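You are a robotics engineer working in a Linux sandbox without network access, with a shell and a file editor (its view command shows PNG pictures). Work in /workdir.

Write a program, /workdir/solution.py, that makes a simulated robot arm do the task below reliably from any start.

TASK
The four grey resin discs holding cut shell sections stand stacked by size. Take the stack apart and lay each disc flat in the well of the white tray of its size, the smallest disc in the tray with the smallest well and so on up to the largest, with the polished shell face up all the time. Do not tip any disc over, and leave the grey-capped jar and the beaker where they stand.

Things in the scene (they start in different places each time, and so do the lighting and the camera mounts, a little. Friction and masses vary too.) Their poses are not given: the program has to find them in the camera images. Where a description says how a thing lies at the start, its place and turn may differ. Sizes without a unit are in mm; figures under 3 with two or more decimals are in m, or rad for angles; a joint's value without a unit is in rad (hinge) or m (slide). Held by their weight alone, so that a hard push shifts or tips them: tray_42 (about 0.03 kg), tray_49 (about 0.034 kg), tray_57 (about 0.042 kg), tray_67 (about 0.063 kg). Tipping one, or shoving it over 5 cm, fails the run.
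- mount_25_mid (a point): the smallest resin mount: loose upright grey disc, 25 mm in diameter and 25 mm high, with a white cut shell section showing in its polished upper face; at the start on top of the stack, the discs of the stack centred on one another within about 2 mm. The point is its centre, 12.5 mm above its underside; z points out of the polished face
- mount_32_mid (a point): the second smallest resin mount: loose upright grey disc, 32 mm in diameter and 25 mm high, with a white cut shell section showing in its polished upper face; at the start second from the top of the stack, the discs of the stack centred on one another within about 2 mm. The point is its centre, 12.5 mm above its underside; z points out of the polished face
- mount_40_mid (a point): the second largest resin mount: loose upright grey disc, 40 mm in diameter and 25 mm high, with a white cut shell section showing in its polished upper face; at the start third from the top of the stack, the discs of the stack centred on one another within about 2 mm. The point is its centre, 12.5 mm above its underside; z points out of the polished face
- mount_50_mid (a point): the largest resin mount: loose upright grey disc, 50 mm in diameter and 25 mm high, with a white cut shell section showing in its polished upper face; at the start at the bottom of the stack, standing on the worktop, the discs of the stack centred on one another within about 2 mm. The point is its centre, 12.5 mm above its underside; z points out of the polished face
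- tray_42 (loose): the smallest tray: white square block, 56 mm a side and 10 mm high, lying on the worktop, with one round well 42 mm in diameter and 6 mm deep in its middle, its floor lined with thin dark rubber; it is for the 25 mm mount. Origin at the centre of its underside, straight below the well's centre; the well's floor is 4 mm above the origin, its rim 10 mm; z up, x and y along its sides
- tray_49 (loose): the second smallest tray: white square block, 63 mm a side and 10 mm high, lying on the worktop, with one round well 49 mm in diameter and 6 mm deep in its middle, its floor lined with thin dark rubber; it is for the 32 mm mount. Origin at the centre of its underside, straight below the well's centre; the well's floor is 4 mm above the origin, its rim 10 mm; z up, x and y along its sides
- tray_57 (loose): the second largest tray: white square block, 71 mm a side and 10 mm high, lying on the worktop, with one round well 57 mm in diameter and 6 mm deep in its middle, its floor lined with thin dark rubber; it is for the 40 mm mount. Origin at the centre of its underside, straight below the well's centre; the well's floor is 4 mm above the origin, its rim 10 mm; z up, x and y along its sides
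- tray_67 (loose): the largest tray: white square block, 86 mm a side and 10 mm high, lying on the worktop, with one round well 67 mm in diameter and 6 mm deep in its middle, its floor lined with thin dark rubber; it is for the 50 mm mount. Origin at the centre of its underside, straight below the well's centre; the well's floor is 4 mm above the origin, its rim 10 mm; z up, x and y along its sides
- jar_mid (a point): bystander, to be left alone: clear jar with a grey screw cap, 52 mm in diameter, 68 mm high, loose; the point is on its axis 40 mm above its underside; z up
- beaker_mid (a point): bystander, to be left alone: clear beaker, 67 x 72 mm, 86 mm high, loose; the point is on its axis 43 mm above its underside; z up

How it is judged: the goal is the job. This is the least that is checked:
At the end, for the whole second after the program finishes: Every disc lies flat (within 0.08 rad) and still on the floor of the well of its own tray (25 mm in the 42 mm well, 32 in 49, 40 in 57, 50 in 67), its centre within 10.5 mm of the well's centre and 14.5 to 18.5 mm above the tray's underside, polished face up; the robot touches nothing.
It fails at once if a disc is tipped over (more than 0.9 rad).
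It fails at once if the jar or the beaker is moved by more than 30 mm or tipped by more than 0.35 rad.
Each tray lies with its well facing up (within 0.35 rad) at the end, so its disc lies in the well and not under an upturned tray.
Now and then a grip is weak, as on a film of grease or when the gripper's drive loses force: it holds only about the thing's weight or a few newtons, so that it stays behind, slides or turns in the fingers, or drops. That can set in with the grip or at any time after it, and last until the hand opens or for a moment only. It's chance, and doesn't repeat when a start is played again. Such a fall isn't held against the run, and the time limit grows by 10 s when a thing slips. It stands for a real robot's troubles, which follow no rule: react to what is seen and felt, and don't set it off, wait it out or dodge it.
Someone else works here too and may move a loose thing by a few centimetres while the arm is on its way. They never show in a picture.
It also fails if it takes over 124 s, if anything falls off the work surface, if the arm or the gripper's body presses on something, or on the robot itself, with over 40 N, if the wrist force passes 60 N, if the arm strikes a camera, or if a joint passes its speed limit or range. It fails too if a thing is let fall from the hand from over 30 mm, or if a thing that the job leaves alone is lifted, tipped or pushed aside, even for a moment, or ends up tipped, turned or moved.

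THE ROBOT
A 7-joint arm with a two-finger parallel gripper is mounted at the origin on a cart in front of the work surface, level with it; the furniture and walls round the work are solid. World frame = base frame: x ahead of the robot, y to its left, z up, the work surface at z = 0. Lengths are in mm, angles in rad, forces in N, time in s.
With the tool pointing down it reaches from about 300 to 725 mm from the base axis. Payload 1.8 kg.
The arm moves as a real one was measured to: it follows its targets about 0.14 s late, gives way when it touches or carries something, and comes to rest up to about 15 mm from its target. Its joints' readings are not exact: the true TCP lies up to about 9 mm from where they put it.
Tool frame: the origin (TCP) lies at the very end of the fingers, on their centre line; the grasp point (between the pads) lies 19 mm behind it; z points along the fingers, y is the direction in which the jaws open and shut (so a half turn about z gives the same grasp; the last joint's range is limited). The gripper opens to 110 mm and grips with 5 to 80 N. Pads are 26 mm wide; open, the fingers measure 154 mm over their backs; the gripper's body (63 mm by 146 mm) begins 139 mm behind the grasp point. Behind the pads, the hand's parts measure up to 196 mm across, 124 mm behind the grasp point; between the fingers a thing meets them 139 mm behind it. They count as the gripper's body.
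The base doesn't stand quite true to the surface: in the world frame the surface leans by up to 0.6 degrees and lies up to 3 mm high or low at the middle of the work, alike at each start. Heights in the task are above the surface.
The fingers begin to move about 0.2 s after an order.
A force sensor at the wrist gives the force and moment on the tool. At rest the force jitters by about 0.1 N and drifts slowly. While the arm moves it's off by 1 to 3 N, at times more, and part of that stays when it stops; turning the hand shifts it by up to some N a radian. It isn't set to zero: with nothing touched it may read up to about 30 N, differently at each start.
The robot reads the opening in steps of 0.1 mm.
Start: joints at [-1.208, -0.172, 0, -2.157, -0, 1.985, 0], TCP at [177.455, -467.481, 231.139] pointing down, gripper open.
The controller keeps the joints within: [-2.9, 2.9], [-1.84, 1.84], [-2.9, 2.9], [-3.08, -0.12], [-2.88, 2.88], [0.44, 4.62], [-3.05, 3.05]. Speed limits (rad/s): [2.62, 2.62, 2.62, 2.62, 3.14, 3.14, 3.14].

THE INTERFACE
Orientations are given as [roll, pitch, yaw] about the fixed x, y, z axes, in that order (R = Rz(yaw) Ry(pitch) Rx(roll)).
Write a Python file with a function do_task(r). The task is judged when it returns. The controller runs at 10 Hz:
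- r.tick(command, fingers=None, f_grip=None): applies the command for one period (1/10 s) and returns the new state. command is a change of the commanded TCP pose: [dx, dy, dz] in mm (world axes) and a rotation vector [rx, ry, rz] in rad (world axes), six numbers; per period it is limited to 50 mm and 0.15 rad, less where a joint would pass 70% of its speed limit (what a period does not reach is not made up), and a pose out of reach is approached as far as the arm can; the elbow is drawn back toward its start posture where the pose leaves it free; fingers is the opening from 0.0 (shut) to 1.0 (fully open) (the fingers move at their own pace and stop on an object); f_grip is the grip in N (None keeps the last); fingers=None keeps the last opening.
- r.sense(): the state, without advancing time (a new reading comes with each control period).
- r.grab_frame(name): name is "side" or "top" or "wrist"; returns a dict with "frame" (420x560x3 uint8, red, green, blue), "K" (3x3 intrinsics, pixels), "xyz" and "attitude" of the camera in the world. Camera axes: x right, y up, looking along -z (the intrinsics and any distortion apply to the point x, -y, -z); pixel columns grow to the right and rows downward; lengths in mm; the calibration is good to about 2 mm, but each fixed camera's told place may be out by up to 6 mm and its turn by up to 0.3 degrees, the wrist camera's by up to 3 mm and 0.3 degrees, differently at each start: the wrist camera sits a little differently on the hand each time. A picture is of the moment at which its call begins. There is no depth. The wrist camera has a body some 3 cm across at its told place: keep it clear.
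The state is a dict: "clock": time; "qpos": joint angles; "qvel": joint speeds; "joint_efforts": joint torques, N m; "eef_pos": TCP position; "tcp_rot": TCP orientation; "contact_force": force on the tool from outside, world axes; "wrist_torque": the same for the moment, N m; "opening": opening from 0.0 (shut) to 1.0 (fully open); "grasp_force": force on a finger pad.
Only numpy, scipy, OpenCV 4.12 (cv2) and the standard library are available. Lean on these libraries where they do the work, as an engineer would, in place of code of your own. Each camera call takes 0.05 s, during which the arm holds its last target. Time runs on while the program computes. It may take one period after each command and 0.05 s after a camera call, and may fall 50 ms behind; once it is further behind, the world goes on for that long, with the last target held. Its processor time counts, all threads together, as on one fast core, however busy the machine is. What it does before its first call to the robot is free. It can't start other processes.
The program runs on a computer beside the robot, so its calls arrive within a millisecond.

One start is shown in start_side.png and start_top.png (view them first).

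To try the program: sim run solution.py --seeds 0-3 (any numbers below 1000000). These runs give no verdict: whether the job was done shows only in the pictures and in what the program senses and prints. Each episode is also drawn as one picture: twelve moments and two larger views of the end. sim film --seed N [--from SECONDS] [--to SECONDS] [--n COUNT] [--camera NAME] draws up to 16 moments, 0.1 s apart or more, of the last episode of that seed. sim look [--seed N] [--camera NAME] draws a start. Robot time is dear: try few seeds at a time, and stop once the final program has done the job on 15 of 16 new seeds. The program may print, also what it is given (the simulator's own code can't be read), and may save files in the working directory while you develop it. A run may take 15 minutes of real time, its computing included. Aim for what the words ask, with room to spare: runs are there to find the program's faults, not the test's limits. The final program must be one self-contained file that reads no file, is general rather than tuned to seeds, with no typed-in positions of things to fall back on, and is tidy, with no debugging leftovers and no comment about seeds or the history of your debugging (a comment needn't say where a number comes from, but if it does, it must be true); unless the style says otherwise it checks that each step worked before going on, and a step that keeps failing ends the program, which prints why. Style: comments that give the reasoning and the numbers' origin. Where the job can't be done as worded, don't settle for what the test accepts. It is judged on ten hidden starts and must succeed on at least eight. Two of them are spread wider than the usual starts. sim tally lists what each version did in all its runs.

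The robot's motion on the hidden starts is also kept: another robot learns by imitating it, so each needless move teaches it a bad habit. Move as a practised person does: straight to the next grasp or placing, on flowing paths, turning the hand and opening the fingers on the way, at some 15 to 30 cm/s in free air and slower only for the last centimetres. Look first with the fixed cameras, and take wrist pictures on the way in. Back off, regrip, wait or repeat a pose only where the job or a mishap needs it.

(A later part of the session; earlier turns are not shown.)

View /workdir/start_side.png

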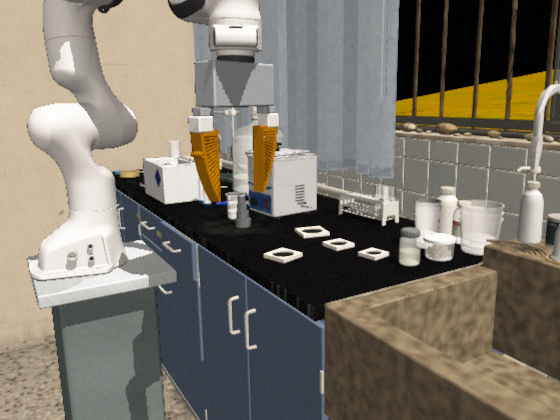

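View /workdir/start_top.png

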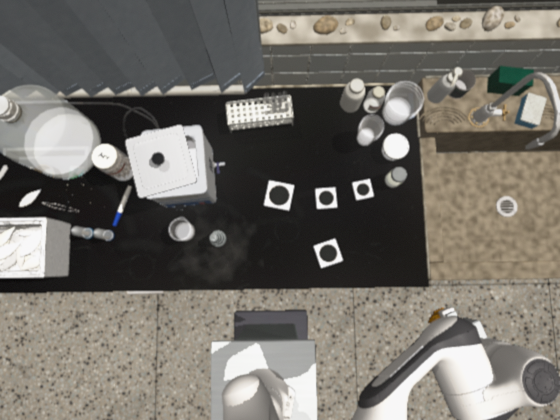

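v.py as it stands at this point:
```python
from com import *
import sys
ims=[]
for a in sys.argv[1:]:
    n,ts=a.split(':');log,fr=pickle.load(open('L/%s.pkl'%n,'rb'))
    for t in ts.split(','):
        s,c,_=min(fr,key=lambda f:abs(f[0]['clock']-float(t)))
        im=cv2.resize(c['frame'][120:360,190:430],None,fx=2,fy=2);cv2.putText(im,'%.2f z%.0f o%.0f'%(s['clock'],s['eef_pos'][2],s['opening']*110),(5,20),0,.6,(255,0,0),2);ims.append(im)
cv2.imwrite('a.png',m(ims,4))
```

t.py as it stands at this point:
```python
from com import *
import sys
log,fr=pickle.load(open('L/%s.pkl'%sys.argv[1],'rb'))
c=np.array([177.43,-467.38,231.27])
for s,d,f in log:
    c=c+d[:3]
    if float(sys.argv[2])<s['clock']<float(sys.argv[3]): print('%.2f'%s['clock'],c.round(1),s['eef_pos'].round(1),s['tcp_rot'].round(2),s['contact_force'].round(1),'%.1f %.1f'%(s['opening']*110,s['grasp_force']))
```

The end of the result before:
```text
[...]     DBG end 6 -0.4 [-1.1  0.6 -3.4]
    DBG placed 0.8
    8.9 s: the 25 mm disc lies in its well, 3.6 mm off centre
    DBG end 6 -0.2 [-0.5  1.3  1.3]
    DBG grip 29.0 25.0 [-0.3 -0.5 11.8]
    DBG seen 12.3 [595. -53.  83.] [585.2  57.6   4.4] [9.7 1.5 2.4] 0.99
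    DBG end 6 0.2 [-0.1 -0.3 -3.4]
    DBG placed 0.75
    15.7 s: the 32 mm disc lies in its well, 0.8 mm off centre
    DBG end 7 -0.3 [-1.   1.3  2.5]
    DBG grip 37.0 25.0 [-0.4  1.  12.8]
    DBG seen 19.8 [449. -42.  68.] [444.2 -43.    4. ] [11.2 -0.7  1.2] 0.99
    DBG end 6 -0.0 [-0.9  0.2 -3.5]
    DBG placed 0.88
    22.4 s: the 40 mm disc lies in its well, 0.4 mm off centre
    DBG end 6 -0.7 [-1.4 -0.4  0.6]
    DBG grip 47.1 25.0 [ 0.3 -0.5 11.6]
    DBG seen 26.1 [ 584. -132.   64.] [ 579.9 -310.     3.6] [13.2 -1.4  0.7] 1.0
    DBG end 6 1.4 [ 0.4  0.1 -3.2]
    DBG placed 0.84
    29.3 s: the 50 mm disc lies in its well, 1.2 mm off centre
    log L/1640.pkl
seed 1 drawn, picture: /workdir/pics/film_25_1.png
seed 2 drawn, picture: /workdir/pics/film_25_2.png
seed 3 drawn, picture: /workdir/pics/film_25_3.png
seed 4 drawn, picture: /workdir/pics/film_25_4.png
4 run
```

```bash
cd /workdir; python3 v.py 1637:9.7,10,10.7 1639:7.6,9.5,17.4,18.1,23.3 1640:8.9,15.7,5.8,3; python3 t.py 1639 21 27; sim film --seed 2 --from 21.5 --to 27 --n 12 --camera side
```

View /workdir/a.png

View /workdir/pics/film_25_2.png

```text
21.05 [ 597.3 -294.    56.4] [ 590.6 -286.3   59.7] [ 3.13  0.01 -0.25] [ 0.  -0.5 -5.8] 70.0 0.0
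21.15 [ 597.  -294.9   51.9] [ 590.8 -288.3   57.1] [ 3.13  0.01 -0.26] [-0.7 -1.7 -6.3] 70.0 0.0
21.25 [ 597.1 -294.1   48.3] [ 590.3 -290.6   53.6] [ 3.13  0.01 -0.26] [-0.9 -1.1 -6.7] 70.0 0.0
21.35 [ 597.6 -292.7   45.8] [ 590.2 -291.6   49.6] [ 3.13  0.01 -0.26] [-0.5 -1.5 -6.4] 70.0 0.0
21.45 [ 597.9 -291.7   44.8] [ 590.9 -290.8   46.1] [ 3.13  0.01 -0.26] [-0.7 -1.9 -6.7] 70.0 0.0
21.55 [ 597.8 -292.1   44.5] [ 591.8 -289.    43.7] [ 3.13  0.01 -0.26] [ 0.  -1.4 -7. ] 70.0 0.0
21.65 [ 597.2 -293.4   44.4] [ 592.5 -287.7   42.8] [ 3.13  0.01 -0.26] [-0.5 -1.5 -6.5] 70.0 0.0
21.75 [ 596.6 -294.7   44.2] [ 592.6 -287.6   42.7] [ 3.14  0.01 -0.26] [-0.3 -1.5 -6.5] 70.0 0.0
21.85 [ 596.4 -295.3   44.1] [ 592.2 -288.6   42.7] [ 3.14  0.01 -0.26] [ 0.1 -2.1 -6.5] 44.1 0.0
21.95 [ 596.6 -295.1   44. ] [ 591.9 -289.6   42.7] [ 3.14  0.01 -0.26] [-0.1 -2.1 -6.3] 36.8 25.0
22.05 [ 596.6 -295.1   45.4] [ 591.9 -289.8   42.7] [ 3.14  0.01 -0.26] [ 0.  -1.9 -6.4] 36.8 25.0
22.15 [ 596.7 -294.5   49.6] [ 592.3 -289.6   42.8] [-3.14  0.01 -0.26] [-0.5 -1.6 -6.3] 38.9 1.7
22.25 [ 596.4 -294.8   58. ] [ 594.  -289.7   44.1] [-3.14  0.   -0.26] [-0.8 -2.1 -7.2] 38.9 1.4
22.35 [ 595.  -294.9   69.3] [ 596.9 -290.4   47.3] [-3.14 -0.   -0.26] [ 0.1 -1.2 -7.4] 38.8 1.4
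22.45 [ 591.1 -292.5   80.5] [ 598.3 -291.    53.8] [-3.14 -0.   -0.26] [-0.4 -1.9 -7.6] 37.9 1.3
22.55 [ 587.2 -286.1   88.8] [ 598.  -290.7   63.5] [-3.14 -0.   -0.26] [ 0.3 -1.8 -7.5] 10.4 0.0
22.65 [ 587.7 -285.9   89.7] [ 597.6 -288.8   75. ] [-3.14 -0.   -0.26] [-0.6 -2.1 -5.7] 1.3 0.0
22.75 [ 581.3 -281.1   97.8] [ 597.8 -286.5   84.1] [-3.14 -0.01 -0.25] [-0.7 -1.8 -6.2] 0.5 0.0
22.85 [ 579.  -281.5   92.7] [ 596.2 -283.9   89.8] [-3.14 -0.01 -0.25] [-0.2 -1.3 -6.1] 26.3 0.0
22.95 [ 578.1 -282.8   88.5] [ 592.2 -281.7   90.6] [-3.14 -0.   -0.25] [-0.3 -1.2 -6.7] 61.3 0.0
23.05 [ 579.5 -284.2   87.1] [ 587.6 -280.8   87.5] [-3.13  0.   -0.25] [-0.6 -1.5 -7.5] 68.9 0.0
23.15 [ 582.4 -285.1   88.7] [ 584.6 -281.    84.6] [-3.13  0.01 -0.25] [-0.5 -1.9 -6.6] 69.9 0.0
23.25 [ 584.8 -285.3   90.8] [ 584.1 -281.3   84.2] [-3.13  0.01 -0.25] [ 0.  -1.6 -6.3] 70.0 0.0
23.40 [ 586.5 -285.9   91.4] [ 584.6 -280.5   84.2] [-3.13  0.01 -0.25] [-0.2 -1.  -6.7] 70.0 0.0
23.50 [ 587.7 -287.9   91.9] [ 585.4 -280.2   84.8] [-3.13  0.01 -0.25] [-0.4 -1.5 -6.2] 70.0 0.0
23.65 [ 589.4 -290.5   91.1] [ 587.1 -281.4   86.6] [-3.13  0.   -0.25] [ 0.3 -1.1 -6.5] 70.0 0.0
23.75 [ 590.9 -292.8   87.1] [ 587.7 -283.    87.6] [-3.13 -0.   -0.25] [ 0.4 -1.  -6. ] 70.0 0.0
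23.85 [ 592.6 -294.3   81.1] [ 587.5 -284.6   87.3] [-3.13 -0.   -0.25] [-0.  -1.9 -5.8] 70.0 0.0
24.00 [ 594.5 -295.4   74.1] [ 587.3 -286.3   82.6] [-3.13  0.   -0.25] [-0.6 -2.1 -6.4] 70.0 0.0
24.10 [ 597.2 -296.4   67.5] [ 588.4 -287.2   77.2] [-3.13  0.   -0.25] [ 0.  -1.7 -6.4] 70.0 0.0
24.20 [ 598.7 -297.    62.5] [ 590.3 -287.8   70.6] [-3.13  0.   -0.25] [-0.1 -2.1 -5.3] 70.0 0.0
24.35 [ 598.8 -297.3   59.6] [ 592.8 -288.6   61.4] [-3.13  0.01 -0.25] [-0.7 -2.  -6.6] 70.0 0.0
24.45 [ 597.7 -297.1   56.4] [ 593.7 -289.1   57.5] [-3.13  0.01 -0.25] [-0.1 -1.7 -6.7] 70.0 0.0
24.55 [ 597.3 -297.    52.7] [ 593.9 -289.5   54.9] [-3.13  0.01 -0.25] [ 0.1 -1.7 -6.2] 70.0 0.0
24.65 [ 597.4 -296.8   49.5] [ 594.1 -290.    52.7] [-3.13  0.01 -0.25] [ 0.2 -2.  -6.6] 70.0 0.0
24.75 [ 597.3 -296.5   46.7] [ 594.5 -290.3   50.4] [-3.13  0.01 -0.25] [-0.5 -1.6 -6.9] 70.0 0.0
24.85 [ 597.2 -296.2   44.8] [ 594.8 -290.4   47.8] [-3.13  0.01 -0.25] [-0.2 -1.2 -6.6] 70.0 0.0
24.95 [ 596.9 -296.1   43.5] [ 595.1 -290.2   45.4] [-3.13  0.01 -0.25] [ 0.2 -0.7 -6.8] 70.0 0.0
25.05 [ 596.7 -296.2   42.9] [ 595.2 -290.1   43.5] [-3.13  0.01 -0.25] [-0.4 -1.4 -7.1] 70.0 0.0
25.15 [ 596.5 -296.2   43.1] [ 595.3 -290.2   42.4] [-3.13  0.01 -0.25] [-0.1 -1.1 -7.1] 70.0 0.0
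25.25 [ 596.3 -296.1   43.4] [ 595.2 -290.3   42.2] [-3.13  0.01 -0.25] [-0.2 -1.5 -6.7] 70.0 0.0
25.35 [ 596.2 -296.    43.4] [ 595.2 -290.5   42.2] [-3.13  0.01 -0.25] [-0.4 -1.6 -6.9] 44.1 0.0
25.45 [ 596.1 -295.8   43.3] [ 595.2 -290.5   42.2] [-3.13  0.01 -0.25] [-0.3 -1.4 -6.7] 35.5 25.0
25.55 [ 596.1 -295.8   44.7] [ 595.2 -290.5   42.2] [-3.13  0.01 -0.25] [-0.6 -1.6 -6.4] 35.5 25.0
25.65 [ 596.  -295.6   49. ] [ 595.2 -290.5   42.2] [-3.13  0.01 -0.25] [-0.4 -1.4 -6.3] 35.5 25.0
25.75 [ 595.9 -295.5   57.4] [ 595.5 -290.6   42.5] [-3.13  0.01 -0.25] [-0.3 -1.6 -7.1] 35.5 25.0
25.85 [ 595.5 -295.3   69.1] [ 597.4 -291.4   45. ] [-3.14  0.   -0.25] [-0.2 -1.7 -7.9] 35.5 25.0
25.95 [ 593.7 -294.6   80.8] [ 598.8 -291.9   51.7] [-3.14 -0.   -0.25] [-0.3 -1.5 -8.2] 35.5 25.0
26.05 [ 590.9 -291.9   89.6] [ 599.  -291.8   62.5] [-3.14 -0.   -0.25] [-0.7 -0.8 -7.4] 35.5 25.0
26.15 [ 587.6 -286.    93.8] [ 598.4 -290.7   74.5] [-3.14 -0.   -0.25] [-0.8 -1.4 -7.8] 35.5 25.0
26.25 [ 581.9 -274.4   94.5] [ 598.3 -287.9   84.7] [-3.13 -0.01 -0.24] [-0.6 -2.6 -6. ] 35.5 25.0
26.35 [ 572.4 -256.4   92.2] [ 596.  -280.6   89.3] [-3.13 -0.01 -0.24] [ 0.8 -2.6 -6.4] 35.5 25.0
26.45 [ 560.8 -234.4   88.8] [ 589.1 -266.8   88. ] [-3.13 -0.   -0.23] [ 0.2 -3.2 -6.7] 35.5 25.0
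26.55 [ 548.3 -210.5   86.5] [ 580.3 -247.6   83.5] [-3.12  0.   -0.23] [ 0.4 -2.9 -7.6] 35.5 25.0
26.70 [ 535.5 -186.5   85. ] [ 564.7 -213.9   77.3] [-3.12  0.01 -0.21] [-0.2 -0.4 -8.7] 35.5 25.0
26.80 [ 522.4 -162.5   83.6] [ 554.3 -192.8   75.6] [-3.12  0.01 -0.21] [-0.2 -2.7 -6. ] 35.5 25.0
26.95 [ 509.7 -139.8   81.2] [ 537.3 -162.3   74.8] [-3.12  0.02 -0.19] [-0.9 -2.5 -7.6] 35.5 25.0
picture: /workdir/pics/part_0_2.png
```

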